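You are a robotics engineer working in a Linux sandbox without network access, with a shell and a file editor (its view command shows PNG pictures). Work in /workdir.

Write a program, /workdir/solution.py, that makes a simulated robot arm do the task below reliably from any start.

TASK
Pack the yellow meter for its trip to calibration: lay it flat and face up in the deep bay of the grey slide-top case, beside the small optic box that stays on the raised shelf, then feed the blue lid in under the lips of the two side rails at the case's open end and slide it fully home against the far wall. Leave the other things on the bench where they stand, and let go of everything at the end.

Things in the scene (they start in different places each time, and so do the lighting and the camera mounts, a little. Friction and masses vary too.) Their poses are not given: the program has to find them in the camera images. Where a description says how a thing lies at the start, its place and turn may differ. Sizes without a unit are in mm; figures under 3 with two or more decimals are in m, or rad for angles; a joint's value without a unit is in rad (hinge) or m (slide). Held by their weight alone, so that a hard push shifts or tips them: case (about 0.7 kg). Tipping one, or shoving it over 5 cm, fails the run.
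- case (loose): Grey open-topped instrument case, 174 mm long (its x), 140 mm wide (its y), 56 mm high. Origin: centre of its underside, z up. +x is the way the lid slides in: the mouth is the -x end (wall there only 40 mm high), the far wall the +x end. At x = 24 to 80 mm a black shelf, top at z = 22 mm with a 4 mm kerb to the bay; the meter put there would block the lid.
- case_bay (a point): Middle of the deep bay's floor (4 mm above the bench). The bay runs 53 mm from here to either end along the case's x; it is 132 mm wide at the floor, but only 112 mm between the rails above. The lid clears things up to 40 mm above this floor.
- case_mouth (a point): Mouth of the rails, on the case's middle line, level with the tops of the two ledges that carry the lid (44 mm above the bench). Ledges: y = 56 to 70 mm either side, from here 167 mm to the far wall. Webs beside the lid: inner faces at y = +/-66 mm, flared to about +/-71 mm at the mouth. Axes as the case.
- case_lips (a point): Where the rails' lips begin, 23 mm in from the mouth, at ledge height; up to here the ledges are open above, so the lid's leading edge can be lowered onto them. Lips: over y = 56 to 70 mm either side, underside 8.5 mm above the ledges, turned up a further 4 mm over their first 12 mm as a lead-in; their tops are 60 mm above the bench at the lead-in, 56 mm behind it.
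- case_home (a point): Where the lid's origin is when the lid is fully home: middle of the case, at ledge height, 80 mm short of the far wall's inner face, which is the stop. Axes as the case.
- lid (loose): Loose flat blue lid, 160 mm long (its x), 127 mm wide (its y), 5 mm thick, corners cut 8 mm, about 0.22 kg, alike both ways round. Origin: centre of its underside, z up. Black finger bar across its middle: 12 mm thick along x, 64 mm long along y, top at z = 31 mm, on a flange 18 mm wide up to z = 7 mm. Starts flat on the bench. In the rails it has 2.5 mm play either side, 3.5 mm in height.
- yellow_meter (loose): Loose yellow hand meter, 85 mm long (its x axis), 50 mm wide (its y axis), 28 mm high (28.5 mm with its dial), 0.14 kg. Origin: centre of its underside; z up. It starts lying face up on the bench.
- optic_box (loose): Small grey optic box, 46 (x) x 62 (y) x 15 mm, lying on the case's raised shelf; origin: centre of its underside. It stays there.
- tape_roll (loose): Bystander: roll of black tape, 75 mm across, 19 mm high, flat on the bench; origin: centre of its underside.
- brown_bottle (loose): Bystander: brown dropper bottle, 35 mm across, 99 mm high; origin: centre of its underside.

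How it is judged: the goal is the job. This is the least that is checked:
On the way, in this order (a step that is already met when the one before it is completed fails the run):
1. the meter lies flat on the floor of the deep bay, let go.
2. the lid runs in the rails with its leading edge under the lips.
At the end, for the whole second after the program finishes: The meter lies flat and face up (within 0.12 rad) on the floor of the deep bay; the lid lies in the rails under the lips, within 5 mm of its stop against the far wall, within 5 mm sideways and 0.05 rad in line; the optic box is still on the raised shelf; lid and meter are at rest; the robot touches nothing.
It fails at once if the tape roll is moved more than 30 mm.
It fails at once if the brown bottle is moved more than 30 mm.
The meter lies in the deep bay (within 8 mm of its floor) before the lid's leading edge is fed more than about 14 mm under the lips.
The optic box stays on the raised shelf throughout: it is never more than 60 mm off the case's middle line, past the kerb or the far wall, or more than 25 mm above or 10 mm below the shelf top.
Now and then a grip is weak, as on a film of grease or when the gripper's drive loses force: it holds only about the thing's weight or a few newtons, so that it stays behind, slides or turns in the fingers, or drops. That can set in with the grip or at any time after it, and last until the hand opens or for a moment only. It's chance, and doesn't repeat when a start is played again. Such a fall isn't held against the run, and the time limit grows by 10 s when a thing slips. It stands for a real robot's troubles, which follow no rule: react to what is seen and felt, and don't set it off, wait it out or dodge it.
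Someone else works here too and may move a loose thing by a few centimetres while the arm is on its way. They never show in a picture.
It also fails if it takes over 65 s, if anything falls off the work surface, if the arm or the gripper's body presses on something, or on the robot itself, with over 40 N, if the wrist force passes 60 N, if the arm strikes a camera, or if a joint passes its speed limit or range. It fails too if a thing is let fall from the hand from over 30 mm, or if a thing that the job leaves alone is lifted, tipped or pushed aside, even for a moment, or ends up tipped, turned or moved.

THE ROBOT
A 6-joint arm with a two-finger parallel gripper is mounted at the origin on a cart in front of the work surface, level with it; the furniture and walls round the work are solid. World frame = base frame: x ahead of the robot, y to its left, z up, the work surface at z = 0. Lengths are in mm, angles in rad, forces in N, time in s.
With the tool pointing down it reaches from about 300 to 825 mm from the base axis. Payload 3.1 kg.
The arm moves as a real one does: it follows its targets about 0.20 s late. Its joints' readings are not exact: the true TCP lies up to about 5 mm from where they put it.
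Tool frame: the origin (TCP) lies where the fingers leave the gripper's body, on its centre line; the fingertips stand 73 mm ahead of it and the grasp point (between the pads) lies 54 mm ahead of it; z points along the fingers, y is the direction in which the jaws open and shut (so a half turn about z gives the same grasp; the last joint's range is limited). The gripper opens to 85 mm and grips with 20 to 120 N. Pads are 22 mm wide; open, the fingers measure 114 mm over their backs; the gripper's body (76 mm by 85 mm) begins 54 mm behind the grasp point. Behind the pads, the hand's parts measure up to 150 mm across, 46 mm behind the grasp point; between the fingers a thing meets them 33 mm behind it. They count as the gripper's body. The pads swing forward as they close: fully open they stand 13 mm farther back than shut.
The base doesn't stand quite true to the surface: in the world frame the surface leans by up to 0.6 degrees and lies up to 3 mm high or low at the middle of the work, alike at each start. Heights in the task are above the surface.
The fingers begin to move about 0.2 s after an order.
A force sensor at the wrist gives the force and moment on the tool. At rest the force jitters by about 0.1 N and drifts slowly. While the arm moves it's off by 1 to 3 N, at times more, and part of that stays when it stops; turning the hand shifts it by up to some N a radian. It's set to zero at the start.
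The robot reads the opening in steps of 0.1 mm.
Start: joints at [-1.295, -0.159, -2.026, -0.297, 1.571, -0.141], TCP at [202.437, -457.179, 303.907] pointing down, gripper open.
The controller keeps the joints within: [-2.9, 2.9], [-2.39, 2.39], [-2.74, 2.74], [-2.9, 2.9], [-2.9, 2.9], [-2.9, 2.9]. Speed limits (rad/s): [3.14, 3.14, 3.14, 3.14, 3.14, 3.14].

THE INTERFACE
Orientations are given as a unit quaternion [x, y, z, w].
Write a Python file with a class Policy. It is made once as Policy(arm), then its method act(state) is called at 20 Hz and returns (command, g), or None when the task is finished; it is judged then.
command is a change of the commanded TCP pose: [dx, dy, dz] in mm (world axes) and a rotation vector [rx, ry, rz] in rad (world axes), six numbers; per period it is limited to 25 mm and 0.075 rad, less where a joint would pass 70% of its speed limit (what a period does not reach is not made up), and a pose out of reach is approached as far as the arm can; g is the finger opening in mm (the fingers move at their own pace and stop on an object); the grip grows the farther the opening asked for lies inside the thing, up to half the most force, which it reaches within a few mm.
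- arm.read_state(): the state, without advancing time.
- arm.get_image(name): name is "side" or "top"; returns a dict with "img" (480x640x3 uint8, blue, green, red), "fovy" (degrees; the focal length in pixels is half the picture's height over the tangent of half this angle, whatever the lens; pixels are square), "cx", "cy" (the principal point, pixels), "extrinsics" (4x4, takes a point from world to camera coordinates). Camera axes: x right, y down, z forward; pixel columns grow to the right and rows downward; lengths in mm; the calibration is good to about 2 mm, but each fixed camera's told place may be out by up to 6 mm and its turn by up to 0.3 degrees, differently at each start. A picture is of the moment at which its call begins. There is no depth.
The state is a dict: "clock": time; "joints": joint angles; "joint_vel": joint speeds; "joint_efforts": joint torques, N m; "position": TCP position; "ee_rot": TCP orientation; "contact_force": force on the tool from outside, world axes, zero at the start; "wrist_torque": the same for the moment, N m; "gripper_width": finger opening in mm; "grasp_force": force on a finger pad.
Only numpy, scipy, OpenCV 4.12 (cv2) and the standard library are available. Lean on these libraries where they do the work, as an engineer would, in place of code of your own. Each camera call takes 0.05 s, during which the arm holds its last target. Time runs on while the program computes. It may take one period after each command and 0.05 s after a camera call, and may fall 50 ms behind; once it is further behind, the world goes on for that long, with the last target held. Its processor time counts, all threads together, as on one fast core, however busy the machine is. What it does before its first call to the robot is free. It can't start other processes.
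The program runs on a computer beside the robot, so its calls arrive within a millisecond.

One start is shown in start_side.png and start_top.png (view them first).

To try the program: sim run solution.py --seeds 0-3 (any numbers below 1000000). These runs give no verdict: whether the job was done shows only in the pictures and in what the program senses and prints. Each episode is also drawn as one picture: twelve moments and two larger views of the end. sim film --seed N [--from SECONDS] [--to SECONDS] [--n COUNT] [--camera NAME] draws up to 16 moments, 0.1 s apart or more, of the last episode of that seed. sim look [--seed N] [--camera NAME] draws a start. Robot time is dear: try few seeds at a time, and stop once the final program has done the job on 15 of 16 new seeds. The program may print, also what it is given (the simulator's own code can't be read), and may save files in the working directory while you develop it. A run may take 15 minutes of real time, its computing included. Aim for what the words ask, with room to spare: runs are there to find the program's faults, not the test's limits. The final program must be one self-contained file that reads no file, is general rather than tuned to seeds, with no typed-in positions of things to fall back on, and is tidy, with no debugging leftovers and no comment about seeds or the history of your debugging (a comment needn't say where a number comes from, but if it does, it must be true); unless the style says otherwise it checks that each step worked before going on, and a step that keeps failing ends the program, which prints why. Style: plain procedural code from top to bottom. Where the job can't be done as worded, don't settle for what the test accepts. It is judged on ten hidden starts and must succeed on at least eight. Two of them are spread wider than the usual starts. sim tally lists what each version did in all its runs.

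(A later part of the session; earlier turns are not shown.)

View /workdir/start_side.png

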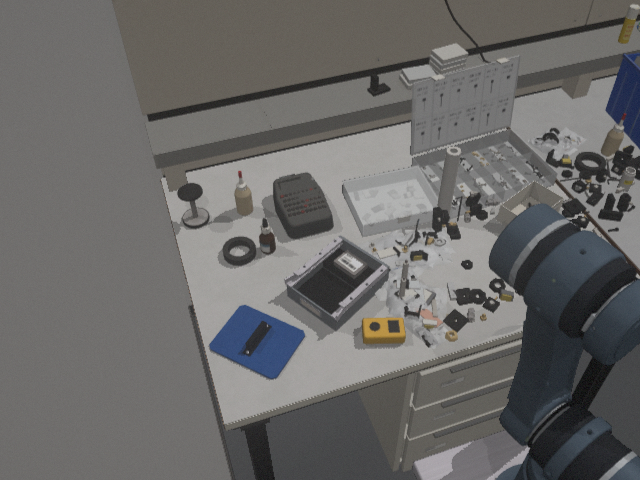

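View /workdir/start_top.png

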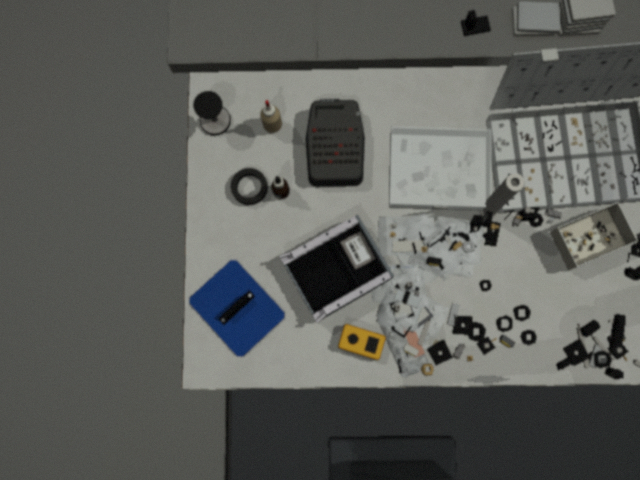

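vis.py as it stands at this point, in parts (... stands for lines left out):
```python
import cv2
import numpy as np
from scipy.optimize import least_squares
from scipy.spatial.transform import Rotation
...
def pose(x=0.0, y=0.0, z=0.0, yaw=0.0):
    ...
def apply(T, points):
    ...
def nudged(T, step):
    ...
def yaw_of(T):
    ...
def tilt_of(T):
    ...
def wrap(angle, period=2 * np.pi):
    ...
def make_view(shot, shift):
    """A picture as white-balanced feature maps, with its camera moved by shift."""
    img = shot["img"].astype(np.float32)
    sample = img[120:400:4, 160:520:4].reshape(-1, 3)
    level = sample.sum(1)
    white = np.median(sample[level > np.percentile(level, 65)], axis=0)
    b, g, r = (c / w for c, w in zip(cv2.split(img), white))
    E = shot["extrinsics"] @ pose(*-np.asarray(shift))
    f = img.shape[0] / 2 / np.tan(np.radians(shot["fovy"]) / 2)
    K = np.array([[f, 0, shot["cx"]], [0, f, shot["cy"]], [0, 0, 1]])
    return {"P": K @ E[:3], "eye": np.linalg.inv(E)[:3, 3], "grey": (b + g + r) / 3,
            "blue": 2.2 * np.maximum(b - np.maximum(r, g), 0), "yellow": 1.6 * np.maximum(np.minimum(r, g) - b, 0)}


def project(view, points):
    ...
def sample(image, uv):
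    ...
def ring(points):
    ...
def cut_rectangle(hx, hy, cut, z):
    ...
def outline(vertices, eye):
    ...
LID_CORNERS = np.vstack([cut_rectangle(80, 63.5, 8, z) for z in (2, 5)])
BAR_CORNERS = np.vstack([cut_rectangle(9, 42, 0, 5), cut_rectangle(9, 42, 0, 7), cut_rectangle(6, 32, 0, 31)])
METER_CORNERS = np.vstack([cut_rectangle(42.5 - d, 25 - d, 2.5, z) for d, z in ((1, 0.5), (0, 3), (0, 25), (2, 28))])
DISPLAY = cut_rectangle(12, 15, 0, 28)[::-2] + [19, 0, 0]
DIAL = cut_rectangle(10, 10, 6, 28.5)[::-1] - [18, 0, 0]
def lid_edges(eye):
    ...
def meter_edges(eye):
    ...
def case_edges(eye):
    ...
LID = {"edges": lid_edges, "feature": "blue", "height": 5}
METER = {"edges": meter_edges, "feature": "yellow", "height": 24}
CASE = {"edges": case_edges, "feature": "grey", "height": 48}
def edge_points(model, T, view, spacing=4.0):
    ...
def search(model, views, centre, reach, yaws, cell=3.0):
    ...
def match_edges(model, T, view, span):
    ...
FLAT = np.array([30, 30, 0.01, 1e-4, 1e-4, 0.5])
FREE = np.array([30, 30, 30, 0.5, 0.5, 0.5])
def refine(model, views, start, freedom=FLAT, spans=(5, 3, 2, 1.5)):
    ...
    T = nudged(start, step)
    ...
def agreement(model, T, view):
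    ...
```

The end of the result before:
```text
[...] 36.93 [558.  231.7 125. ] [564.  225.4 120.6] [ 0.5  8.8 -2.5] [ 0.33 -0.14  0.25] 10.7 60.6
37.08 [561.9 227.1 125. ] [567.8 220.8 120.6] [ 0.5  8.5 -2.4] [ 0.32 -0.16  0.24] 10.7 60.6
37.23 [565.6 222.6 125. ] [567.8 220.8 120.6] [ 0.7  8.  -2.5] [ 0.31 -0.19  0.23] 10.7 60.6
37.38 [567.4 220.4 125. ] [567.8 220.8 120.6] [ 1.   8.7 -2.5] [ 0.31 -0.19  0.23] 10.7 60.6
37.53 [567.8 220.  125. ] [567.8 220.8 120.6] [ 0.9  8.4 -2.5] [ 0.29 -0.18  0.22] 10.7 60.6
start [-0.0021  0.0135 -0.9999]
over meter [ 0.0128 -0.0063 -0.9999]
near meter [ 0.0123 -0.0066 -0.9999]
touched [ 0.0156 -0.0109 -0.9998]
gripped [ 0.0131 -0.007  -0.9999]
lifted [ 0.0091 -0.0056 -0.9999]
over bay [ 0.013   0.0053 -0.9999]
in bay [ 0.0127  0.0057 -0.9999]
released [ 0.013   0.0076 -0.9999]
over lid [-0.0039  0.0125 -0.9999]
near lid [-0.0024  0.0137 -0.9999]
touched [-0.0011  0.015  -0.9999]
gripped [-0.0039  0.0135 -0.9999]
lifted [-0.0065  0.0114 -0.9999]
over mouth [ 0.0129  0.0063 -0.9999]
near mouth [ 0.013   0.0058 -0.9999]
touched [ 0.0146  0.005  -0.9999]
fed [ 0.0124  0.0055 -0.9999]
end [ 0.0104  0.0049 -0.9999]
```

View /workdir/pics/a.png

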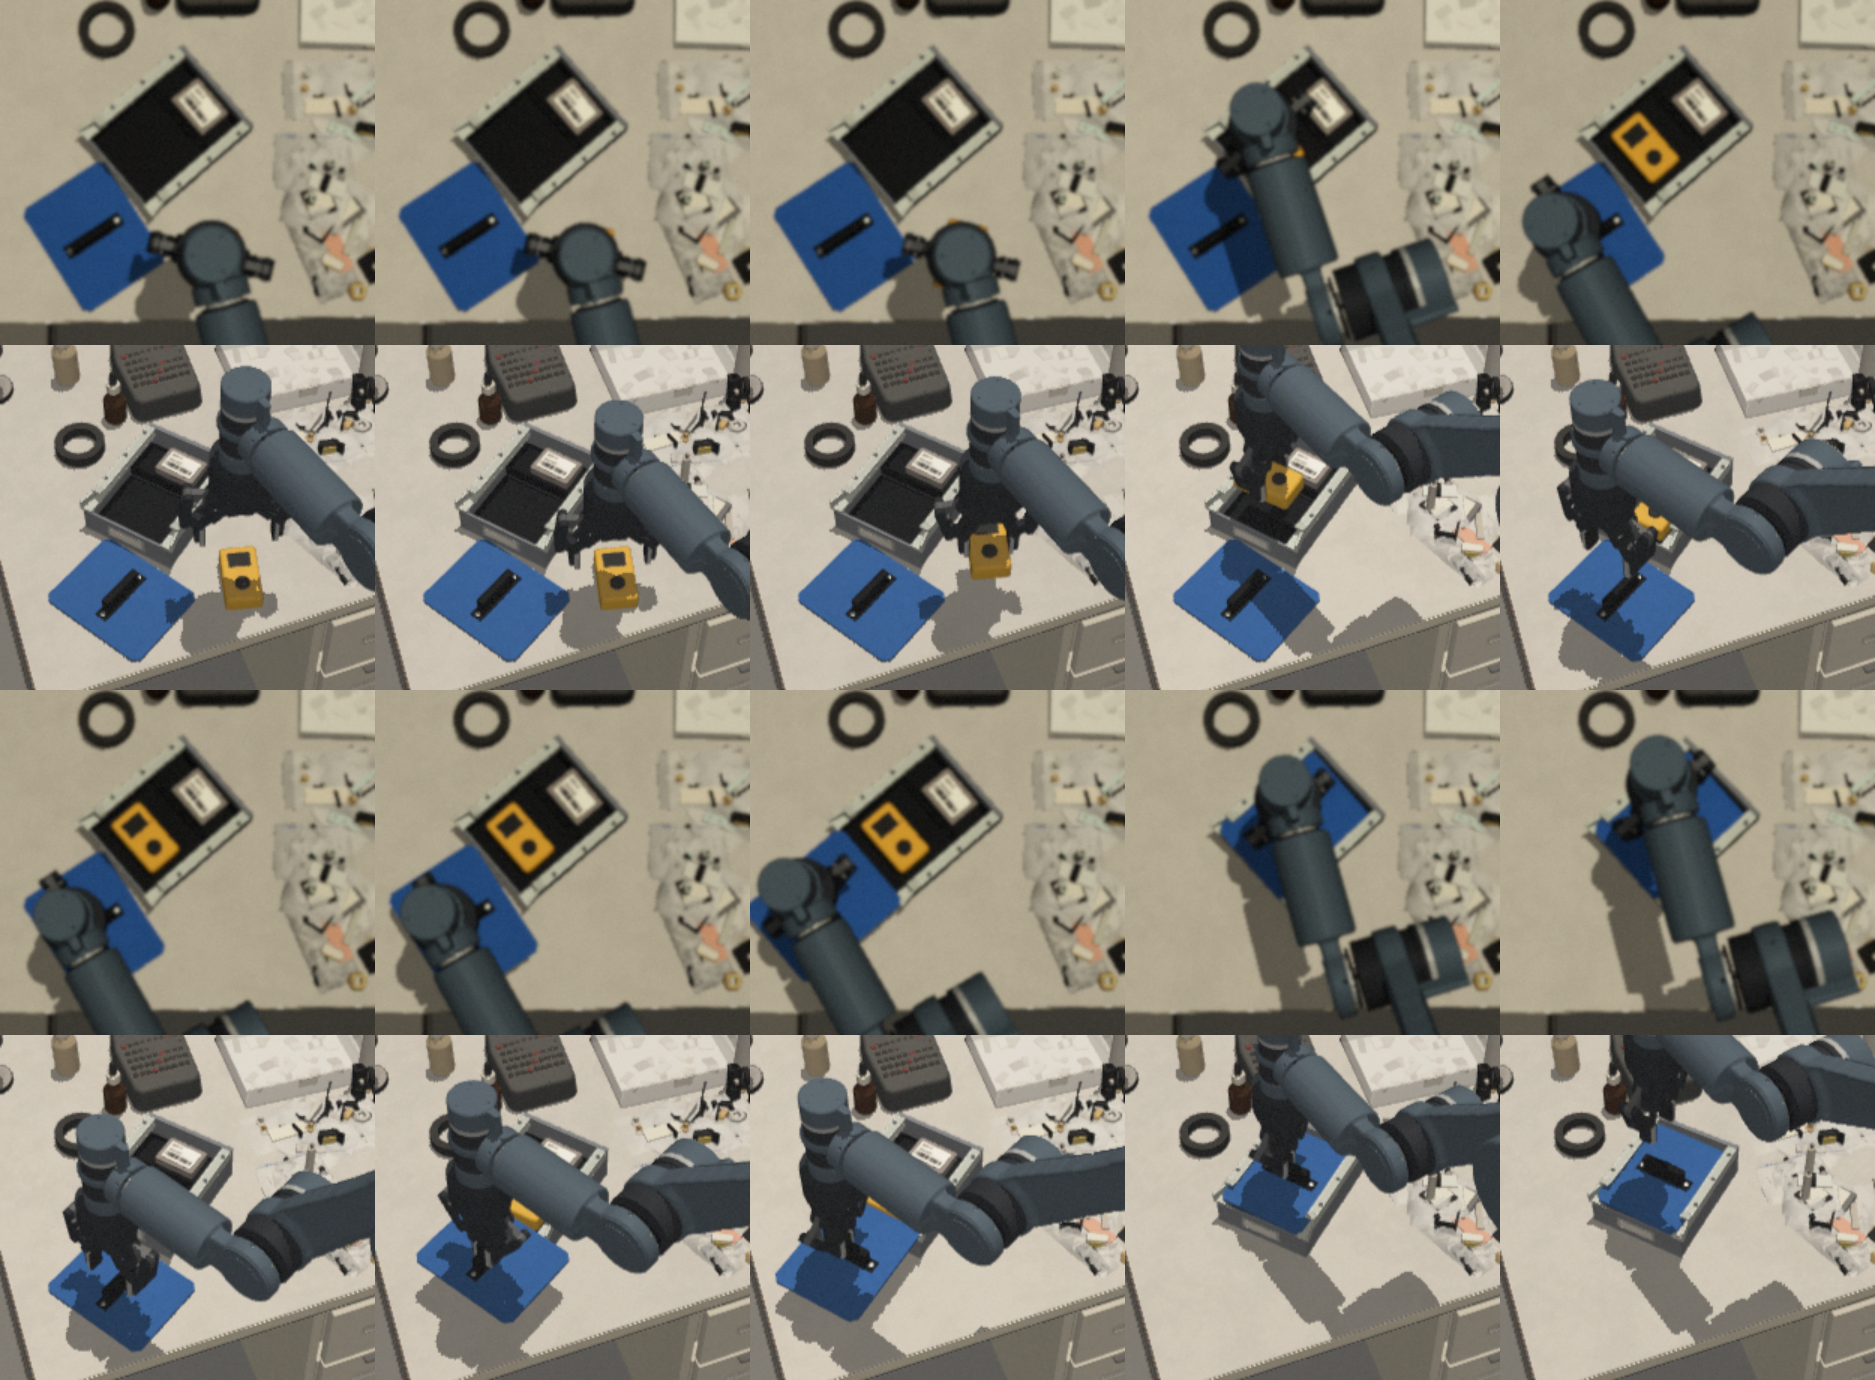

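```bash
cd /workdir; cat > solution.py <<'E'
"""Pack the meter into the case's deep bay, then slide the lid home.

Things are found by fitting their edges in both cameras. A held thing is lined up with the case
in the same pictures, so that the errors of the cameras and the arm cancel; heights are settled
by touch. Units are mm, rad, N and s. The hand always points down: its pose is (x, y, z, yaw).
Functions that move the robot are generators that yield one command per period.
"""
from types import SimpleNamespace

import cv2
import numpy as np
from scipy.spatial.transform import Rotation

cv2.setNumThreads(1)

PERIOD = 0.05
ATTEMPTS = 4
UP = np.array([0, 0, 1.0, 0])

# In the case's frame.
BAY_X, BAY_HALF_LENGTH, BAY_FLOOR = -30.0, 53.0, 4.0
LEDGE, CASE_TOP, MOUTH_X, LIPS_X = 44.0, 60.0, -87.0, -64.0
LID_HALF_LENGTH = 80.0
LID_LANDING_X = MOUTH_X + 13 - LID_HALF_LENGTH    # the leading edge is over the open ledges
LID_SUPPORTED_X = MOUTH_X + 20                    # the lid lies in the rails without being held
CARRY_HEIGHT = CASE_TOP + 13


class Fault(Exception):
    """A step did not work."""


# ---------------------------------------------------------------- poses of things (4x4)

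def pose(x=0.0, y=0.0, z=0.0, yaw=0.0):
    c, s = np.cos(yaw), np.sin(yaw)
    return np.array([[c, -s, 0, x], [s, c, 0, y], [0, 0, 1, z], [0, 0, 0, 1.0]])


def apply(T, points):
    return np.asarray(points, float) @ T[:3, :3].T + T[:3, 3]


def nudged(T, change):
    """T after a shift and a rotation vector, both in its own frame."""
    local = pose(*change[:3])
    local[:3, :3] = Rotation.from_rotvec(change[3:]).as_matrix()
    return T @ local


def relative(frame, T):
    return np.linalg.inv(frame) @ T


def yaw_of(T):
    return np.arctan2(T[1, 0], T[0, 0])


def tilt_of(T):
    return np.arccos(np.clip(T[2, 2], -1, 1))


def wrap_half_turn(angle):
    return (angle + np.pi / 2) % np.pi - np.pi / 2


# ---------------------------------------------------------------- edge models
# Each model lists the edges that show from an eye point, all in the thing's own frame, as pairs
# of end points. Seen from the eye, the lighter or more coloured side is to the left of an edge.

def cut_rectangle(half_x, half_y, cut, z):
    corner = np.array([[half_x, half_y - cut], [half_x - cut, half_y]])
    xy = np.vstack([corner, corner[::-1] * [-1, 1], -corner, corner[::-1] * [1, -1]])
    return np.c_[xy, np.full(8, z)]


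def ring(points):
    return list(zip(points, np.roll(points, -1, axis=0)))


def outline(corners, eye):
    ahead = -eye / np.linalg.norm(eye)
    right = np.cross(ahead, [0.6, 0.8, 0.01])
    rays = corners - eye
    flat = np.c_[rays @ right, rays @ np.cross(right, ahead)] / (rays @ ahead)[:, None]
    return ring(corners[cv2.convexHull((1000 * flat).astype(np.float32), returnPoints=False).ravel()])


LID_CORNERS = np.vstack([cut_rectangle(80, 63.5, 8, z) for z in (2, 5)])
BAR_CORNERS = np.vstack([cut_rectangle(9, 42, 0, 5), cut_rectangle(9, 42, 0, 7), cut_rectangle(6, 32, 0, 31)])
METER_CORNERS = np.vstack([cut_rectangle(42.5 - inset, 25 - inset, 2.5, z)
                           for inset, z in ((1.5, 1), (0, 4), (0, 24), (2, 28))])
METER_FACE = (ring(cut_rectangle(11, 15, 0, 28)[::-2] + [20, 0, 0])
              + ring(cut_rectangle(10.7, 10.7, 6.3, 28.5)[::-1] - [18, 0, 0]))


def meter_edges(eye):
    return outline(METER_CORNERS, eye) + (METER_FACE if eye[2] > 200 else [])


def lid_edges(eye):
    return outline(LID_CORNERS, eye) + [(b, a) for a, b in outline(BAR_CORNERS, eye)]


def railed_lid_edges(eye):
    """The lid without its long sides, which the lips hide."""
    return [(a, b) for a, b in lid_edges(eye) if abs(b[0] - a[0]) < 100]


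def case_edges(eye):
    edges = [((-83, -54, 40), (-83, 54, 40)), ((80, 54, 56), (80, -54, 56))]
    if eye[0] < -0.3 * eye[2]:
        edges.append(((-87, -70, 0), (-87, 70, 0)))
    for side in (1, -1):
        slope = side * eye[1] / eye[2]
        rail = [((-84, 56, 42), (80, 56, 42)) if -0.3 < slope < 0.04 else ((-50, 56, 56), (80, 56, 56))]
        if slope > 0.15:
            rail += [((80, 70, 56), (-50, 70, 56)), ((-87, 70, 0), (87, 70, 0))]
        for screw in (-35, 15, 65):
            rail += [((screw - 2.7, 63.4, 57), (screw - 2.7, 67.6, 57)), ((screw + 2.7, 67.6, 57), (screw + 2.7, 63.4, 57))]
        edges += [ends[::side] * [1, side, 1] for ends in np.array(rail)]
    return edges


# Freedom: how far a fit may readily stray from its start, along and about the thing's own axes.
FLAT = np.array([30, 30, 0.01, 1e-4, 1e-4, 0.5])
FREE = np.array([30, 30, 30, 0.3, 0.3, 0.5])

# level: height of most edges; seen: least edge agreement, summed over the cameras, that counts as
# seeing it; jaw_yaw: the hand's yaw in the thing's frame; in_hand: its freedom between the pads.
CASE = SimpleNamespace(name="case", edges=case_edges, feature="grey", level=48, seen=0.6)
METER = SimpleNamespace(name="meter", edges=meter_edges, feature="yellow", level=24, seen=0.3,
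                        width=50, jaw_yaw=0.0, in_hand=np.array([8, 8, 1.5, 0.005, 0.1, 0.01]), max_tilt=0.2)
LID = SimpleNamespace(name="lid", edges=lid_edges, feature="blue", level=5, seen=0.5,
                      width=12, jaw_yaw=np.pi / 2, in_hand=np.array([8, 8, 3, 0.05, 0.005, 0.02]), max_tilt=0.045)
RAILED_LID = SimpleNamespace(name="lid", edges=railed_lid_edges, feature="blue", level=5, seen=1.1)


# ---------------------------------------------------------------- vision

def make_view(shot, shift):
    """A picture as white-balanced feature maps, with its camera moved by shift."""
    image = shot["img"].astype(np.float32)
    middle = image[120:400:4, 160:520:4].reshape(-1, 3)
    brightness = middle.sum(1)
    white = np.median(middle[brightness > np.percentile(brightness, 70)], axis=0)
    b, g, r = (channel / level for channel, level in zip(cv2.split(image), white))
    extrinsics = shot["extrinsics"] @ pose(*-shift)
    focal = image.shape[0] / 2 / np.tan(np.radians(shot["fovy"]) / 2)
    intrinsics = np.array([[focal, 0, shot["cx"]], [0, focal, shot["cy"]], [0, 0, 1]])
    return {"matrix": intrinsics @ extrinsics[:3], "eye": np.linalg.inv(extrinsics)[:3, 3],
            "grey": (b + g + r) / 3,
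            "blue": 2.2 * np.maximum(b - np.maximum(r, g), 0),
            "yellow": 1.6 * np.maximum(np.minimum(r, g) - b, 0)}


def look(bot):
    """The top view and the side view."""
    return [make_view(bot.arm.get_image(name), shift) for name, shift in zip(("top", "side"), bot.camera_shifts)]


def project(view, points):
    scaled = points @ view["matrix"][:, :3].T + view["matrix"][:, 3]
    return scaled[..., :2] / scaled[..., 2:]


def sample(image, pixels):
    u, v = (np.atleast_2d(pixels[..., k]).astype(np.float32) for k in (0, 1))
    return cv2.remap(image, u, v, cv2.INTER_LINEAR, borderMode=cv2.BORDER_REPLICATE)


def along_rays(view, points, z):
    """Where the camera's rays through the points reach height z."""
    rays = points - view["eye"]
    return view["eye"] + rays * (z - view["eye"][2]) / rays[..., 2:]


def edge_points(thing, T, view):
    """Points about 4 mm apart along the thing's edges, and the edges' directions, in its own frame."""
    points, directions = [], []
    for a, b in np.array(thing.edges(apply(np.linalg.inv(T), view["eye"])), float):
        length = np.linalg.norm(b - a)
        count = int(length / 4)
        if count:
            points.append(a + np.outer((np.arange(count) + 0.5) / count, b - a))
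            directions.append(np.tile((b - a) / length, (count, 1)))
    return np.vstack(points), np.vstack(directions)


def search(thing, views, centre, reach, yaws, cell=3.0):
    """Best level pose within reach (x, y) of centre, by correlating edge directions in rectified views."""
    pad = int(135 / cell)
    z = centre[2] + thing.level
    xs, ys = (centre[k] + cell * np.arange(-int(reach[k] / cell) - pad, int(reach[k] / cell) + pad + 1) for k in (0, 1))
    grid = np.dstack([*np.meshgrid(xs, ys), np.full((len(ys), len(xs)), z)])
    gradients = []
    for view in views:
        rectified = cv2.GaussianBlur(sample(view[thing.feature], project(view, grid)), (0, 0), 1.0)
        gradient = np.dstack(np.gradient(rectified)[::-1])
        gradients.append(gradient / np.hypot(np.linalg.norm(gradient, axis=2, keepdims=True), 0.08))
    best_score, best = -np.inf, None
    for yaw in yaws:
        T = pose(*centre, yaw)
        scores, count = 0, 0
        for view, gradient in zip(views, gradients):
            points, directions = edge_points(thing, T, view)
            a, b = along_rays(view, apply(T, [points, points + directions]), z)[..., :2]
            i, j = np.clip(np.rint((a - centre[:2]) / cell).astype(int) + pad, 0, 2 * pad).T
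            kernel = np.zeros((2 * pad + 1, 2 * pad + 1, 2), np.float32)
            np.add.at(kernel, (j, i), (b - a)[:, ::-1] * [-1, 1])
            scores = scores + cv2.matchTemplate(gradient, kernel, cv2.TM_CCORR)
            count += len(a)
        _, score, _, (i, j) = cv2.minMaxLoc(scores / count)
        if score > best_score:
            best_score, best = score, pose(xs[i + pad], ys[j + pad], centre[2], yaw)
    return best


def match_edges(thing, T, view, span):
    """Edge points, their normals in the picture, and the offset of the strongest edge within span pixels."""
    points, directions = edge_points(thing, T, view)
    pixels = project(view, apply(T, points))
    along = project(view, apply(T, points + directions)) - pixels
    along /= np.linalg.norm(along, axis=1, keepdims=True)
    normals = along[:, ::-1] * [1, -1]
    steps = np.arange(-span - 1.5, span + 1.6, 0.5)
    lines = pixels[:, None] + steps[:, None] * normals[:, None]
    profile = sum(sample(view[thing.feature], lines + k * along[:, None]) for k in (-0.7, 0, 0.7)) / 3
    rise = profile[:, 4:] - profile[:, :-4]
    best = 1 + np.argmax(rise[:, 1:-1], axis=1)
    before, peak, after = (rise[np.arange(len(best)), best + k] for k in (-1, 0, 1))
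    offsets = steps[best + 2] + 0.25 * (before - after) / np.minimum(before - 2 * peak + after, -1e-6)
    found = (peak > 0.15) & (peak >= before) & (peak >= after)
    return points, normals, offsets, found


def agreement(thing, T, views):
    """Share of the edge points that lie on an edge of the picture, summed over the views."""
    matches = [match_edges(thing, T, view, 2) for view in views]
    return sum(np.mean(found & (np.abs(offsets) < 1)) for _, _, offsets, found in matches)


def refine(thing, views, start, freedom=FLAT, spans=(4, 3, 2, 1.5)):
    """Pose fitted to the nearby edges by reweighted least squares, and its agreement."""
    change = np.zeros(6)
    for span in spans:
        T = nudged(start, change * freedom)
        rows, gaps = [], []
        for view in views:
            points, normals, offsets, found = match_edges(thing, T, view, span)
            pixels = project(view, apply(T, points))
            pull = np.stack([((project(view, apply(T, points + axis)) - pixels) * normals).sum(1) for axis in np.eye(3)], 1)
            rows.append(np.c_[pull, np.cross(points, pull)][found] * freedom)
            gaps.append(offsets[found])
        jacobian = np.vstack(rows)
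        wanted = np.concatenate(gaps) + jacobian @ change
        for _ in range(5):
            weighted = jacobian.T / (1 + ((wanted - jacobian @ change) / (span / 3)) ** 2)
            change = np.linalg.solve(weighted @ jacobian + np.eye(6), weighted @ wanted)
    T = nudged(start, change * freedom)
    return T, agreement(thing, T, views)


def seen(thing, fit):
    T, score = fit
    if score < thing.seen:
        raise Fault(f"the {thing.name} can't be made out (edge agreement {score:.2f})")
    return T


def search_bench(thing, top_view):
    """Rough pose from the top view, anywhere in front of the robot within its reach."""
    T = search(thing, [top_view], np.array([560.0, 0, 0]), (270, 520), np.arange(0, np.pi * (1 if thing is LID else 2), 0.1), 4.0)
    if thing is CASE:
        shelf = np.dstack([*np.meshgrid(np.arange(32, 74, 4), np.arange(-48, 49, 4)), np.full((25, 11), 37)])
        ends = [T, T @ pose(yaw=np.pi)]
        T = max(ends, key=lambda end: sample(top_view["grey"], project(top_view, apply(end, shelf))).mean())
    return T


def match_cameras(bot):
    """Shift both cameras so that they agree on where the case and the lid lie on the bench."""
    top, side = look(bot)
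    gaps = []
    for thing in (CASE, LID):
        from_top, _ = refine(thing, [top], search_bench(thing, top))
        from_side, _ = refine(thing, [side], search(thing, [side], from_top[:3, 3], (30, 30), [yaw_of(from_top)]))
        gaps.append(from_side[:3, 3] - from_top[:3, 3])
        bot.poses[thing.name] = from_top
    gap = np.mean(gaps, axis=0) * [1, 1, 0]
    bot.camera_shifts = [0.4 * gap, -0.6 * gap]


def track(bot, thing, views):
    """Pose of a thing that lies level where it was last seen, or has been moved some centimetres."""
    last = bot.poses[thing.name]
    same = refine(thing, views, last)
    moved = refine(thing, views, search(thing, views, last[:3, 3], (70, 70), yaw_of(last) + np.arange(-0.56, 0.57, 0.08)))
    bot.poses[thing.name] = seen(thing, moved if moved[1] > same[1] + 0.05 else same)
    return bot.poses[thing.name]


def find(bot, thing, views):
    """Pose of the meter or the lid, wherever it lies: on the bench, or leaning on or lying in the case."""
    rough = search_bench(thing, views[0])
    best = refine(thing, views, search(thing, views, rough[:3, 3], (15, 15), yaw_of(rough) + np.array([-0.05, 0, 0.05])))
    if np.linalg.norm(rough[:2, 3] - bot.poses["case"][:2, 3]) < 200:
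        to_beat = best[1] + 0.15
        for z in (5, 17, 30, 43, 56):
            start = pose(*along_rays(views[0], rough[:3, 3], z), yaw_of(rough))
            fit = refine(thing, views, start, FREE, (8, 6, 5, 4, 3, 2, 1.5))
            if fit[1] > to_beat:
                best, to_beat = fit, fit[1]
    T = bot.poses[thing.name] = seen(thing, best)
    if tilt_of(T) > 0.8:
        raise Fault(f"the {thing.name} has fallen on its side")
    return T


def find_held(bot, views):
    """Pose of the thing in the hand, which must still be about level."""
    thing = bot.held
    x, y, z, yaw = hand_pose(bot)
    yaws = yaw - thing.jaw_yaw + np.array([0, np.pi] if thing is METER else [0])
    rough = search(thing, views, np.array([x, y, z - bot.depth]), (21, 21), yaws)
    T = seen(thing, refine(thing, views, rough, thing.in_hand, (6, 4, 3, 2, 1.5)))
    if tilt_of(T) > thing.max_tilt:
        raise Fault(f"the {thing.name} has turned in the fingers by {tilt_of(T):.2f} rad")
    return T


def find_lid_in_rails(bot, views):
    """The lid's pose in the case's frame if its leading edge is under the lips, else None."""
    case = bot.poses["case"]
    rough = search(RAILED_LID, views, apply(case, [-70, 0, LEDGE - 2]), (80, 80), [yaw_of(case)])
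    T, score = refine(RAILED_LID, views, rough, np.array([30, 5, 5, 0.01, 0.1, 0.05]), (6, 4, 3, 2, 1.5))
    lid = relative(case, T)
    x, y, z = apply(lid, [LID_HALF_LENGTH, 0, 0])
    inside = x > LIPS_X + 4 and abs(y) < 7 and abs(z - LEDGE) < 7 and abs(yaw_of(lid)) < 0.12
    return lid if inside and score > RAILED_LID.seen else None


def meter_in_bay(bot, views):
    """Whether the meter lies face up and level within the walls of the deep bay."""
    case = bot.poses["case"]
    rough = search(METER, views[:1], apply(case, [BAY_X, 0, BAY_FLOOR]), (45, 45), np.arange(0, 2 * np.pi, 0.1))
    T, _ = refine(METER, views[:1], rough)
    corners = apply(relative(case, T), METER_CORNERS)
    between_ends = np.abs(corners[:, 0] - BAY_X).max() < BAY_HALF_LENGTH + 3
    # Past the rails' edges it may lie under them or lean on them.
    clear_of_rails = np.abs(corners[:, 1]).max() < 56 or tilt_of(refine(METER, views, T, FREE, (6, 4, 3, 2))[0]) < 0.12
    dark_face = sample(views[0]["yellow"], project(views[0], apply(T, [[20, 0, 28], [-18, 0, 28]]))).max() < 0.3
    return between_ends and clear_of_rails and dark_face and agreement(METER, T, views[:1]) > 0.55


# ---------------------------------------------------------------- motion

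def hand_pose(bot):
    """The measured pose, with the yaw in the same turn as the target's."""
    yaw = yaw_of(Rotation.from_quat(bot.state["ee_rot"]).as_matrix())
    return np.r_[bot.state["position"], bot.target[3] + wrap_half_turn(yaw - bot.target[3])]


def finger_length(opening):
    """From the TCP to the fingertips, which swing back as the jaws open."""
    return 73 - 13 * (opening / 85) ** 2.3


def hand_yaw(bot, wanted, near):
    """The yaw equivalent to wanted that is closest to near and within the last joint's range."""
    yaw = near + wrap_half_turn(wanted - near)
    case = bot.poses["case"]
    twist = yaw - np.arctan2(case[1, 3], case[0, 3])
    return yaw - np.pi * np.sign(twist) if abs(twist) > 2.4 else yaw


def packing_yaw(bot):
    """The hand's yaw with the jaws opening along the case."""
    case = bot.poses["case"]
    return hand_yaw(bot, yaw_of(case) + np.pi / 2, np.arctan2(case[1, 3], case[0, 3]))


def step(bot, target):
    """One period towards target; notices when the held thing is lost."""
    change = target - bot.target
    change /= max(1, np.linalg.norm(change[:3]) / 24.5, abs(change[3]) / 0.074)
    bot.target = bot.target + change
    yield np.r_[change[:3], 0, 0, change[3]], bot.opening
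    bot.forces = bot.forces[-3:] + [bot.state["contact_force"]]
    if bot.held and bot.state["gripper_width"] < bot.held.width - 8:
        lost, bot.held = bot.held, None
        raise Fault(f"the {lost.name} slipped out of the fingers")


def settle(bot):
    for _ in range(16):
        error = hand_pose(bot) - bot.target
        if np.linalg.norm(error * [1, 1, 1, 150]) < 1.2 and np.abs(bot.state["joint_vel"]).max() < 0.02:
            return
        yield from step(bot, bot.target)


def move(bot, goal, via=None):
    """Smooth move, bent towards via if given; stops at a knock."""
    start, goal = bot.target, np.array(goal, float)
    via = (start + goal) / 2 if via is None else np.array(via, float)
    longer_leg = np.maximum(*(np.array([np.linalg.norm(leg[:3]), abs(leg[3])]) for leg in (via - start, goal - via)))
    distance, turn = 2 * longer_leg
    speed, acceleration = (280, 700) if bot.held else (460, 1400)
    duration = max(np.pi / 2 * distance / speed, np.pi * np.sqrt(distance / 2 / acceleration), np.pi / 2 * turn / 1.4, 0.2)
    for s in (1 - np.cos(np.linspace(0, np.pi, int(duration / PERIOD) + 2)[1:])) / 2:
        yield from step(bot, (1 - s) ** 2 * start + 2 * s * (1 - s) * via + s ** 2 * goal)
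        if np.linalg.norm(bot.forces[-1] - bot.forces[0]) > 12 and goal[2] < start[2] + 0.5 * distance:
            yield from step(bot, hand_pose(bot) + 3 * UP)
            raise Fault("the hand knocked against something")


def rise_to(bot, z):
    if z > bot.target[2]:
        yield from move(bot, bot.target + (z - bot.target[2]) * UP)


def lower(bot, floor, slow_below=-np.inf, threshold=2.5):
    """Go down until the hand meets something or reaches floor. Returns the height of contact, or None."""
    baseline = np.mean(bot.forces, axis=0)[2]
    while hand_pose(bot)[2] > floor + 0.8:
        speed = 12 if bot.target[2] < slow_below else 40
        drop = np.clip(bot.target[2] - floor, 0.05, speed * PERIOD)
        yield from step(bot, bot.target - drop * UP)
        height = hand_pose(bot)[2]
        if bot.forces[-1][2] - baseline > threshold or bot.target[2] < height - 20:
            yield from step(bot, bot.target + (height + 0.5 - bot.target[2]) * UP)
            return height
    return None


def set_jaws(bot, opening):
    """Open or close, and wait until the fingers have stopped."""
    bot.opening = opening
    widths = []
    while len(widths) < 7 or (np.ptp(widths[-3:]) > 0.3 and len(widths) < 30):
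        yield from step(bot, bot.target)
        widths.append(bot.state["gripper_width"])


def grip(bot, thing, depth):
    """Close on the thing, whose underside is depth below the TCP."""
    yield from set_jaws(bot, thing.width - 12)
    width = bot.state["gripper_width"]
    if not thing.width - 5 < width < thing.width + 12:
        yield from set_jaws(bot, min(width + 20, 85))
        raise Fault(f"the fingers closed to {width:.0f} mm, not on the {thing.name}")
    bot.held, bot.depth = thing, depth


def release(bot):
    bot.held = None
    yield from set_jaws(bot, bot.state["gripper_width"] + 12)


def stand_aside(bot):
    """Rise clear of everything and swing to the right of the things, out of both cameras' way."""
    yield from rise_to(bot, CASE_TOP + 90)
    bearing = min(np.arctan2(T[1, 3], T[0, 3]) for T in bot.poses.values()) - 0.33
    goal = np.array([440 * np.cos(bearing), 440 * np.sin(bearing), 230, bot.target[3]])
    yield from move(bot, goal, (bot.target + goal) / 2 + 35 * UP)
    for _ in range(5):
        yield from step(bot, bot.target)


def hover_over(bot, thing, tip_height, opening):
    """Bring the open hand over the thing, and follow it if it has been moved. Returns its pose."""
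    bot.opening = opening
    T = bot.poses[thing.name]
    for _ in range(3):
        yaw = hand_yaw(bot, yaw_of(T) + thing.jaw_yaw, packing_yaw(bot))
        goal = np.r_[T[:2, 3], max(T[2, 3] + tip_height, CASE_TOP + 10) + finger_length(opening), yaw]
        via = (bot.target + goal) / 2
        if np.linalg.norm((goal - bot.target)[:2]) > 90:
            via[:2] *= (np.linalg.norm(goal[:2]) * np.linalg.norm(bot.target[:2])) / (via[:2] @ via[:2])
            via[2] = max(bot.target[2], goal[2] + 50)
        yield from move(bot, goal, via)
        yield from settle(bot)
        if not bot.zeroed:
            # The arm sags a little at the start, so the first reading is not the commanded pose.
            for _ in range(8):
                yield from step(bot, bot.target)
            bot.target, bot.zeroed = hand_pose(bot), True
        if T[2, 3] > 1 or tilt_of(T) > 0.01:
            return T
        before, T = T, track(bot, thing, look(bot))
        if np.linalg.norm(T[:2, 3] - before[:2, 3]) < 5 and abs(yaw_of(relative(before, T))) < 0.08:
            bot.bench_spots[thing.name] = goal
            return before
    raise Fault(f"the {thing.name} does not stay still")


def carry_over(bot, spot, tolerance, via=None):
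    """Hold the thing in line with the case above spot, a point of the case's frame. Returns the thing's pose."""
    goal = np.r_[apply(bot.poses["case"], spot)[:2], bot.target[2], packing_yaw(bot)]
    yield from move(bot, goal, via)
    for _ in range(4):
        yield from settle(bot)
        hand, views = hand_pose(bot), look(bot)
        case, T = track(bot, CASE, views), find_held(bot, views)
        # The meter's yaw is known better from the jaws than from the part of it that shows.
        turn = wrap_half_turn(yaw_of(case) - yaw_of(T) if bot.held is LID else packing_yaw(bot) - hand[3])
        shift = (apply(case, spot) - T[:3, 3])[:2]
        yield from move(bot, np.r_[hand[:2] + shift, bot.target[2], hand[3] + turn])
        if np.linalg.norm(shift) < tolerance and abs(turn) < tolerance / 100:
            yield from settle(bot)
            return T
    raise Fault(f"the {bot.held.name} does not come into line with the case")


def put_back(bot):
    """Set the held thing down on the bench where it was picked up."""
    x, y, _, yaw = bot.bench_spots[bot.held.name]
    yield from rise_to(bot, bot.depth + CARRY_HEIGHT + 10)
    yield from move(bot, [x, y, bot.target[2], yaw])
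    yield from settle(bot)
    yield from lower(bot, bot.depth - 4, bot.depth + 6)
    yield from release(bot)


def recover(bot, fault):
    """Get the hand empty and out of the way after a step has failed."""
    print(f"{bot.state['clock']:.1f} s: {fault}")
    for _ in range(ATTEMPTS):
        try:
            if bot.held:
                yield from put_back(bot)
            bot.opening = max(bot.opening, bot.state["gripper_width"] + 16) if bot.opening < 45 else bot.opening
            yield from stand_aside(bot)
            return
        except Fault as further:
            print(f"{bot.state['clock']:.1f} s: {further}")
    raise Fault("the arm can't get clear")


# ---------------------------------------------------------------- the meter

def meter_opening(bot):
    """As wide an opening as leaves a finger equally clear of the meter and of the case beside it."""
    lanes = np.array([[x, side * y, 0] for y in range(26, 76) for side in (1, -1) for x in (-18, 0, 18)])
    in_case = apply(relative(bot.poses["case"], bot.poses["meter"]), lanes)
    blocked = (np.abs(in_case[:, 0]) < 87) & (np.abs(in_case[:, 1]) < 72)
    room = np.abs(lanes[blocked, 1]).min(initial=100)
    return np.clip(room + 8, 64, 82)


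def pick_meter(bot, attempt):
    meter = yield from hover_over(bot, METER, 60, 82)
    depth = finger_length(METER.width) + 11
    # Later attempts aim a little to either side, in case the cameras and the arm disagree.
    aim = apply(meter, [0, (0, 0, 5, -5)[attempt], 14])
    bot.opening = meter_opening(bot)
    yield from move(bot, np.r_[aim[:2], bot.target[2:]])
    floor = aim[2] - 14 + depth
    contact = yield from lower(bot, floor, threshold=3.5)
    if contact is not None and contact > floor + 7:
        raise Fault("a finger landed on something on the way down to the meter")
    yield from grip(bot, METER, depth + hand_pose(bot)[2] - floor)
    yield from rise_to(bot, bot.depth + CARRY_HEIGHT)
    yield from settle(bot)
    views = look(bot)
    find_held(bot, views)
    track(bot, CASE, views)


def place_meter(bot):
    floor = bot.depth + BAY_FLOOR
    for _ in range(2):
        yield from carry_over(bot, [BAY_X, 0, 0], 12)
        contact = yield from lower(bot, floor - 5, floor + 4)
        if contact is None or contact < floor + 17:
            yield from release(bot)
            yield from rise_to(bot, CASE_TOP + 90)
            return
        yield from rise_to(bot, bot.depth + CARRY_HEIGHT)
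    raise Fault("the meter catches on the case on its way into the bay")


def stow_meter(bot):
    for attempt in range(ATTEMPTS + 1):
        try:
            views = look(bot)
            track(bot, CASE, views)
            if meter_in_bay(bot, views):
                return
            if attempt < ATTEMPTS:
                find(bot, METER, views)
                yield from pick_meter(bot, attempt)
                yield from place_meter(bot)
                yield from stand_aside(bot)
        except Fault as fault:
            yield from recover(bot, fault)
    raise Fault(f"the meter is not in the bay after {ATTEMPTS} attempts")


# ---------------------------------------------------------------- the lid

def straddle_bar(bot, lid, opening):
    """Feel for the lid's plate on either side of the bar, then back off to gripping height. Returns the depth."""
    tips = finger_length(opening)
    bar = apply(lid, [0, 0, 18])
    yield from move(bot, np.r_[bar[:2], lid[2, 3] + tips + 42, bot.target[3]])
    yield from settle(bot)
    slope = np.sin(tilt_of(lid)) * (opening / 2 + 8)
    plate = lid[2, 3] + 5 + slope + tips
    contact = yield from lower(bot, plate - 9, plate + 7)
    if contact is None or contact > plate + 13:
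        raise Fault("the fingers did not come down on either side of the lid's bar")
    clearance = finger_length(LID.width) - tips + 5
    yield from rise_to(bot, contact + clearance)
    yield from settle(bot)
    return tips + 5 + slope + hand_pose(bot)[2] - contact


def pick_lid(bot):
    lid = yield from hover_over(bot, LID, 60, 48)
    depth = yield from straddle_bar(bot, lid, 48)
    yield from grip(bot, LID, depth)
    yield from rise_to(bot, bot.depth + CARRY_HEIGHT)


def land_lid(bot):
    """Lower the leading edge onto the open ledges, then float it just above them."""
    # It is turned while swinging over the case, so that its corners stay over the bench.
    case, lid = bot.poses["case"], bot.target
    halfway = (lid + np.r_[apply(case, [LID_LANDING_X, 0, 0])[:2], lid[2], packing_yaw(bot)]) / 2
    inwards = np.r_[case[:2, 3] - halfway[:2], 0, 0]
    via = halfway + inwards * min(0.6 * abs(packing_yaw(bot) - lid[3]), 0.7)
    for _ in range(2):
        held = yield from carry_over(bot, [LID_LANDING_X, 0, 0], 2.5, via)
        ledge = bot.target[2] - held[2, 3] + LEDGE
        contact = yield from lower(bot, ledge - 7, ledge + 7, threshold=1.2)
        if contact is not None and contact < ledge + 6:
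            yield from rise_to(bot, contact + 1.7)
            yield from settle(bot)
            return
        yield from rise_to(bot, bot.depth + CARRY_HEIGHT)
        via = None
    raise Fault("the lid does not come down on the ledges")


def slide(bot, distance, speed, limit, yielding=True):
    """Move along the rails, giving way to forces across them. Returns False if resistance over limit stopped it."""
    ahead = bot.poses["case"][:3, 0]
    baseline = np.mean(bot.forces, axis=0)
    start = bot.target[:3] @ ahead
    for tick in range(int(distance / speed / PERIOD) + 10):
        force = np.mean(bot.forces[-2:], axis=0) - baseline
        if -force @ ahead > limit:
            yield from step(bot, bot.target + np.r_[ahead * ((hand_pose(bot) - bot.target)[:3] @ ahead), 0])
            return False
        across = force - (force @ ahead) * ahead
        give = np.clip(0.06 * (across - np.clip(across, -1.5, 1.5)), -0.3, 0.3) * yielding
        advance = min(speed * PERIOD * min(1, (tick + 1) / 4), start + distance - bot.target[:3] @ ahead)
        yield from step(bot, bot.target + np.r_[advance * ahead + give, 0])
    return True


def feed_lid(bot, lid_x):
    """Feed the held lid from lid_x on, in stages, watching that it enters instead of shoving the case."""
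    while lid_x < LID_SUPPORTED_X - 5:
        case, start = bot.poses["case"], bot.target
        free = yield from slide(bot, min(35 if lid_x < -140 else 55, LID_SUPPORTED_X - lid_x), 50, 4.5)
        shoved = relative(case, track(bot, CASE, look(bot)))[0, 3]
        lid_x += (bot.target - start)[:3] @ case[:3, 0] - shoved
        if not free or shoved > 8:
            yield from move(bot, bot.target + np.r_[(LID_LANDING_X - 3 - lid_x) * case[:3, 0], 0])
            yield from settle(bot)
            raise Fault("the lid jams in the rails")
    return lid_x


def push_lid_home(bot, lid_x):
    """With the bar loose between the fingers, so that the rails alone guide the lid, push it to the stop."""
    bot.held = None
    yield from set_jaws(bot, LID.width + 6)
    remaining = 3 - lid_x
    if remaining > 14:
        yield from slide(bot, remaining - 10, 50, 4.5, yielding=False)
    yield from slide(bot, min(remaining, 10) + 5, 15, 3.5, yielding=False)
    yield from move(bot, bot.target - np.r_[2 * bot.poses["case"][:3, 0], 0])
    yield from set_jaws(bot, 36)


def resume_lid(bot, lid):
    """Take hold of a lid that is partly in the rails, and level it. lid is its pose in the case's frame."""
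    bot.poses["lid"] = bot.poses["case"] @ lid
    in_world = yield from hover_over(bot, LID, 60, 48)
    depth = yield from straddle_bar(bot, in_world, 48)
    yield from grip(bot, LID, depth)
    if lid[0, 3] < LID_SUPPORTED_X - 5:
        yield from rise_to(bot, bot.target[2] + LEDGE + 1 - lid[2, 3])
        yield from settle(bot)
    return relative(bot.poses["case"], in_world)[0, 3] if not bot.held else lid[0, 3]


def close_lid(bot):
    for attempt in range(ATTEMPTS + 1):
        try:
            views = look(bot)
            track(bot, CASE, views)
            lid = find_lid_in_rails(bot, views)
            if lid is not None and lid[0, 3] > -3:
                return
            if attempt < ATTEMPTS:
                if lid is None:
                    find(bot, LID, views)
                    yield from pick_lid(bot)
                    yield from land_lid(bot)
                    lid_x = LID_LANDING_X
                else:
                    lid_x = yield from resume_lid(bot, lid)
                lid_x = yield from feed_lid(bot, lid_x)
                yield from push_lid_home(bot, lid_x)
                yield from stand_aside(bot)
        except Fault as fault:
            yield from recover(bot, fault)
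    raise Fault(f"the lid is not home after {ATTEMPTS} attempts")


# ---------------------------------------------------------------- the job

def pack_case(bot):
    bot.target = np.r_[bot.state["position"], yaw_of(Rotation.from_quat(bot.state["ee_rot"]).as_matrix())]
    try:
        match_cameras(bot)
        yield from stow_meter(bot)
        yield from close_lid(bot)
        print(f"{bot.state['clock']:.1f} s: the meter is packed and the lid is home")
    except Fault as fault:
        print(f"{bot.state['clock']:.1f} s: giving up: {fault}")


class Policy:
    def __init__(self, arm):
        self.bot = SimpleNamespace(arm=arm, state=None, target=None, zeroed=False, opening=82.0, forces=[np.zeros(3)],
                                   held=None, depth=0.0, poses={}, bench_spots={}, camera_shifts=np.zeros((2, 3)))
        self.commands = pack_case(self.bot)

    def act(self, state):
        self.bot.state = state
        return next(self.commands, None)
E
cat > hooks.py <<'E'

# ---- development hooks
import pickle, os, time, inspect
np.set_printoptions(suppress=True, precision=1, linewidth=200)
LOG=[];SHOTS=[];B=[None]
def _f(T): return '%s yaw %.3f tilt %.3f'%(T[:3,3],yaw_of(T),tilt_of(T))
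def _t(): return '%5.1f'%B[0].state['clock']
def look(bot):
    s=[bot.arm.get_image(n) for n in('top','side')]
    SHOTS.append(dict(s=s,st=bot.state,sh=np.array(bot.camera_shifts),poses=dict(bot.poses),depth=bot.depth,held=bot.held and bot.held.name,target=bot.target))
    return [make_view(a,b) for a,b in zip(s,bot.camera_shifts)]
_seen=seen
def seen(thing,fit):
    if VERB: print(_t(),'#%d'%(len(SHOTS)-1),inspect.currentframe().f_back.f_code.co_name,thing.name,_f(fit[0]),'%.2f'%fit[1],'hand',hand_pose(B[0]))
    return _seen(thing,fit)
_lower=lower
def lower(bot,floor,*a,**k):
    r=yield from _lower(bot,floor,*a,**k)
    if VERB: print(_t(),'lower floor %.1f'%floor,r and round(r,1))
    return r
_slide=slide
def slide(bot,d,*a,**k):
    n=len(LOG);b=np.mean(bot.forces,0);p=hand_pose(bot)
    r=yield from _slide(bot,d,*a,**k)
    F=(np.array([l['contact_force'] for l in LOG[n:]])-b)@bot.poses['case'][:3,:3]
    print(_t(),'slide %.1f'%d,r,'went',(hand_pose(bot)-p)[:3]@bot.poses['case'][:3,:3],'Fmin',F.min(0),'Fmax',F.max(0))
    return r
_flr=find_lid_in_rails
def find_lid_in_rails(bot,v):
    r=_flr(bot,v)
    if r is not None: print(_t(),'railed',_f(r))
    return r
_P=Policy
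VERB=int('@V')
class Policy(_P):
    def act(s,st):
        B[0]=s.bot
        c=_P.act(s,st)
        LOG.append(dict(st,target=s.bot.target,w=s.bot.opening))
        if c is None or (st['clock']>62 and not hasattr(s,'sv')):
            s.sv=1
            n='r%d_%d'%(time.time()%1e5,os.getpid()); print('log',n)
            pickle.dump((LOG,SHOTS),open('/workdir/data/%s.pkl'%n,'wb'))
        return c
E
cat > dev.sh <<'E'
#!/bin/bash
(cat solution.py; sed "s/@V/${2:-1}/" hooks.py; cat ${3:-/dev/null}) > dev.py; sim run dev.py --seeds $1
E
chmod +x dev.sh; ./dev.sh 2-3
```

```text
seed 2: ran (70.58 s, 2.43 s of it while the program computed)
  peaks (forces smoothed over 0.04 s; joint_speed as a share of its limit): {'wrist_N': 10.96, 'joint_speed': 0.37}; upsets: ['yellow_meter was moved 19 mm at 3.9 s']
  printed:
      0.0 #1 track case [590.8 191.2  -0. ] yaw -1.303 tilt 0.000 1.67 hand [ 202.3 -456.2  299.4   -1.2]
      0.0 #1 find meter [412.2 133.3   0. ] yaw 2.429 tilt 0.000 1.87 hand [ 202.3 -456.2  299.4   -1.2]
      5.8 #2 track meter [429.1 124.6   0. ] yaw 2.437 tilt 0.000 1.00 hand [412.3 132.3 135.5  -0.7]
      7.0 #3 track meter [429.4 124.3  -0. ] yaw 2.447 tilt 0.000 1.19 hand [429.4 123.3 131.   -0.7]
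      8.9 lower floor 80.2 None
     10.8 #4 find_held meter [433.5 131.5  72.5] yaw 2.438 tilt 0.001 0.98 hand [428.6 124.5 152.9  -0.7]
     10.8 #4 track case [590.8 191.2  -0. ] yaw -1.303 tilt 0.000 1.52 hand [428.6 124.5 152.9  -0.7]
     12.4 #5 track case [590.7 191.2  -0. ] yaw -1.302 tilt 0.000 1.02 hand [582.5 220.  154.3   0.3]
     12.4 #5 find_held meter [588.1 223.4  73.5] yaw -2.873 tilt 0.003 0.71 hand [582.5 220.  154.3   0.3]
     15.6 lower floor 79.8 83.4
     17.9 #6 track case [590.8 191.2  -0. ] yaw -1.302 tilt 0.000 1.65 hand [441.6 -19.2 231.7   0.3]
     17.9 #7 track case [590.8 191.2  -0. ] yaw -1.303 tilt 0.000 1.66 hand [441.6 -19.2 231.7   0.3]
     17.9 #7 find lid [438.2 355.7  -0. ] yaw 3.093 tilt 0.000 1.93 hand [441.6 -19.2 231.7   0.3]
     20.2 #8 track lid [438.1 355.9   0. ] yaw 3.094 tilt 0.000 1.40 hand [437.3 355.5 139.6   1.5]
     23.0 lower floor 65.5 72.8
    24.7 s: the lid slipped out of the fingers
     26.6 #9 track case [590.8 191.2  -0. ] yaw -1.302 tilt 0.000 1.66 hand [440.1 -21.6 232.    1.5]
     26.6 #9 find lid [443.8 355.2  -0. ] yaw 3.100 tilt 0.000 1.92 hand [440.1 -21.6 232.    1.5]
     28.9 #10 track lid [443.7 355.4   0. ] yaw 3.100 tilt 0.000 1.40 hand [442.8 355.1 139.2   1.5]
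     31.6 lower floor 65.5 72.8
     36.0 #11 track case [590.6 191.1  -0. ] yaw -1.304 tilt 0.000 0.92 hand [550.3 339.  155.2   0.3]
     36.0 #11 find_held lid [553.3 342.8  73.2] yaw -1.304 tilt 0.011 1.21 hand [550.3 339.  155.2   0.3]
     36.9 #12 track case [590.8 191.1  -0. ] yaw -1.304 tilt 0.000 0.85 hand [546.7 336.7 154.4   0.3]
     36.9 #12 find_held lid [549.5 340.3  73.1] yaw -1.305 tilt 0.012 1.19 hand [546.7 336.7 154.4   0.3]
     37.6 lower floor 118.9 156.4
     38.4 #13 track case [590.7 191.1  -0. ] yaw -1.304 tilt 0.000 0.90 hand [550.4 339.4 157.8   0.3]
     38.4 #13 find_held lid [553.6 343.3  75.5] yaw -1.306 tilt 0.009 1.21 hand [550.4 339.4 157.8   0.3]
     39.4 #14 track case [590.8 191.2  -0. ] yaw -1.303 tilt 0.000 0.87 hand [546.5 336.5 156.5   0.3]
     39.4 #14 find_held lid [549.4 340.2  75.1] yaw -1.303 tilt 0.012 1.22 hand [546.5 336.5 156.5   0.3]
     40.0 lower floor 118.8 158.3
    40.0 s: the lid does not come down on the ledges
     44.9 lower floor 78.0 81.2
     47.5 #15 track case [590.8 191.2  -0. ] yaw -1.302 tilt 0.000 1.66 hand [440.1 -18.7 231.4   1.5]
     47.5 #15 find lid [452.2 356.1  -0. ] yaw 3.104 tilt 0.000 1.93 hand [440.1 -18.7 231.4   1.5]
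     49.6 #16 track lid [452.1 356.3   0. ] yaw 3.104 tilt 0.000 1.39 hand [451.2 355.9 139.4   1.5]
     52.2 lower floor 65.5 72.8
     56.6 #17 track case [590.6 191.1  -0. ] yaw -1.304 tilt 0.000 0.94 hand [550.4 338.8 155.2   0.3]
     56.6 #17 find_held lid [553.3 342.6  73. ] yaw -1.304 tilt 0.012 1.20 hand [550.4 338.8 155.2   0.3]
     57.5 #18 track case [590.8 191.1  -0. ] yaw -1.304 tilt 0.000 0.90 hand [546.7 336.8 154.4   0.3]
     57.5 #18 find_held lid [549.4 340.3  73. ] yaw -1.304 tilt 0.013 1.20 hand [546.7 336.8 154.4   0.3]
     59.2 lower floor 119.0 125.1
     61.5 slide 35.0 True went [36.2  0.8  1. ] Fmin [-0.4 -0.4 -0.3] Fmax [1.3 0.6 0.3]
     61.5 #19 track case [590.5 191.2  -0. ] yaw -1.300 tilt 0.000 0.87 hand [557.4 301.3 126.8   0.3]
    log r15216_1166
     63.0 slide 51.9 True went [56.   0.4  0. ] Fmin [-1.  -0.4 -0.4] Fmax [0.  0.4 0.7]
     63.0 #20 track case [590.6 191.1  -0. ] yaw -1.303 tilt 0.000 0.71 hand [572.7 247.5 126.8   0.3]
     65.2 slide 60.1 True went [59.5 -0.3 -0.7] Fmin [-2.4 -0.4 -0.3] Fmax [0.  0.7 0.7]
     66.8 slide 15.0 True went [15. -0. -0.] Fmin [-2.5 -0.2 -0.7] Fmax [0.4 0.5 0.3]
     69.0 #21 track case [591.8 186.3  -0. ] yaw -1.298 tilt 0.000 1.47 hand [442.1 -19.7 232.6   0.3]
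     69.0 railed [ 0.5  1.8 43.2] yaw -0.007 tilt 0.009
    69.0 s: the meter is packed and the lid is home
    log r15226_1166
seed 3: ran (38.97 s, 1.42 s of it while the program computed)
  peaks (forces smoothed over 0.04 s; joint_speed as a share of its limit): {'wrist_N': 9.31, 'joint_speed': 0.3}; upsets: ['yellow_meter was moved 25 mm at 3.0 s']
  printed:
      0.0 #1 track case [592.3 179.3   0. ] yaw -1.055 tilt 0.000 1.99 hand [ 202.3 -456.2  299.4   -1.2]
      0.0 #1 find meter [473.2  86.3  -0. ] yaw 0.849 tilt 0.000 1.62 hand [ 202.3 -456.2  299.4   -1.2]
      5.2 #2 track meter [460.2 107.7  -0. ] yaw 0.835 tilt 0.000 1.31 hand [473.4  85.4 135.5   0.8]
      6.2 #3 track meter [460.7 107.6  -0. ] yaw 0.823 tilt 0.000 0.87 hand [460.  108.8 130.9   0.8]
      8.1 lower floor 80.2 None
      9.9 #4 find_held meter [466.3 103.   72.6] yaw 0.837 tilt 0.015 0.71 hand [459.8 107.3 153.    0.8]
      9.9 #4 track case [592.3 179.3   0. ] yaw -1.055 tilt 0.000 1.91 hand [459.8 107.3 153.    0.8]
     11.6 #5 track case [592.2 179.3   0. ] yaw -1.053 tilt 0.000 1.28 hand [577.6 204.6 154.    0.5]
     11.6 #5 find_held meter [583.7 201.4  73. ] yaw 0.515 tilt 0.015 0.61 hand [577.6 204.6 154.    0.5]
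     14.6 lower floor 79.8 83.5
     16.9 #6 track case [592.3 179.3   0. ] yaw -1.055 tilt 0.000 1.99 hand [439.7 -41.3 231.7   0.5]
     16.9 #7 track case [592.3 179.3   0. ] yaw -1.055 tilt 0.000 1.99 hand [439.7 -41.3 231.7   0.5]
     16.9 #7 find lid [456.3 341.7  -0. ] yaw 2.260 tilt 0.000 1.95 hand [439.7 -41.3 231.7   0.5]
     19.3 #8 track lid [456.3 341.7  -0. ] yaw 2.259 tilt 0.000 1.27 hand [455.5 341.6 139.6   0.7]
     22.0 lower floor 65.5 72.7
     25.1 #9 track case [592.6 179.3   0. ] yaw -1.054 tilt 0.000 1.00 hand [516.3 312.2 155.    0.5]
     25.1 #9 find_held lid [519.2 309.1  73. ] yaw -1.054 tilt 0.005 1.25 hand [516.3 312.2 155.    0.5]
     25.8 #10 track case [592.6 179.3   0. ] yaw -1.053 tilt 0.000 0.99 hand [514.6 315.9 155.    0.5]
     25.8 #10 find_held lid [517.7 312.8  72.4] yaw -1.056 tilt 0.005 1.24 hand [514.6 315.9 155.    0.5]
     27.7 lower floor 119.6 124.8
     29.8 slide 35.0 True went [38.2  0.2  0.9] Fmin [-2.5 -0.5 -0.4] Fmax [0.3 0.2 0.8]
     29.8 #11 track case [592.6 179.2   0. ] yaw -1.054 tilt 0.000 1.03 hand [531.9 283.1 126.4   0.5]
     31.4 slide 52.1 True went [53.6 -0.3  0.2] Fmin [-0.4 -0.6 -0.4] Fmax [0.6 0.5 0.9]
     31.4 #12 track case [592.4 179.4   0. ] yaw -1.052 tilt 0.000 0.91 hand [558.2 236.3 126.7   0.5]
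     33.6 slide 59.7 True went [58.7 -0.6 -0.9] Fmin [-1.7 -0.5 -0.1] Fmax [0.1 0.6 1.3]
     35.1 slide 15.0 True went [15.1  0.1  0. ] Fmin [-2.3 -0.1 -0.3] Fmax [0.1 0.5 0.5]
     37.4 #13 track case [595.2 174.4   0. ] yaw -1.048 tilt 0.000 1.84 hand [440.2 -42.4 232.3   0.5]
     37.4 railed [-0.5 -1.5 45.2] yaw -0.001 tilt 0.010
    37.4 s: the meter is packed and the lid is home
    log r15177_1167
seed 2 drawn, picture: /workdir/pics/film_11_2.png
seed 3 drawn, picture: /workdir/pics/film_11_3.png
2 run
```

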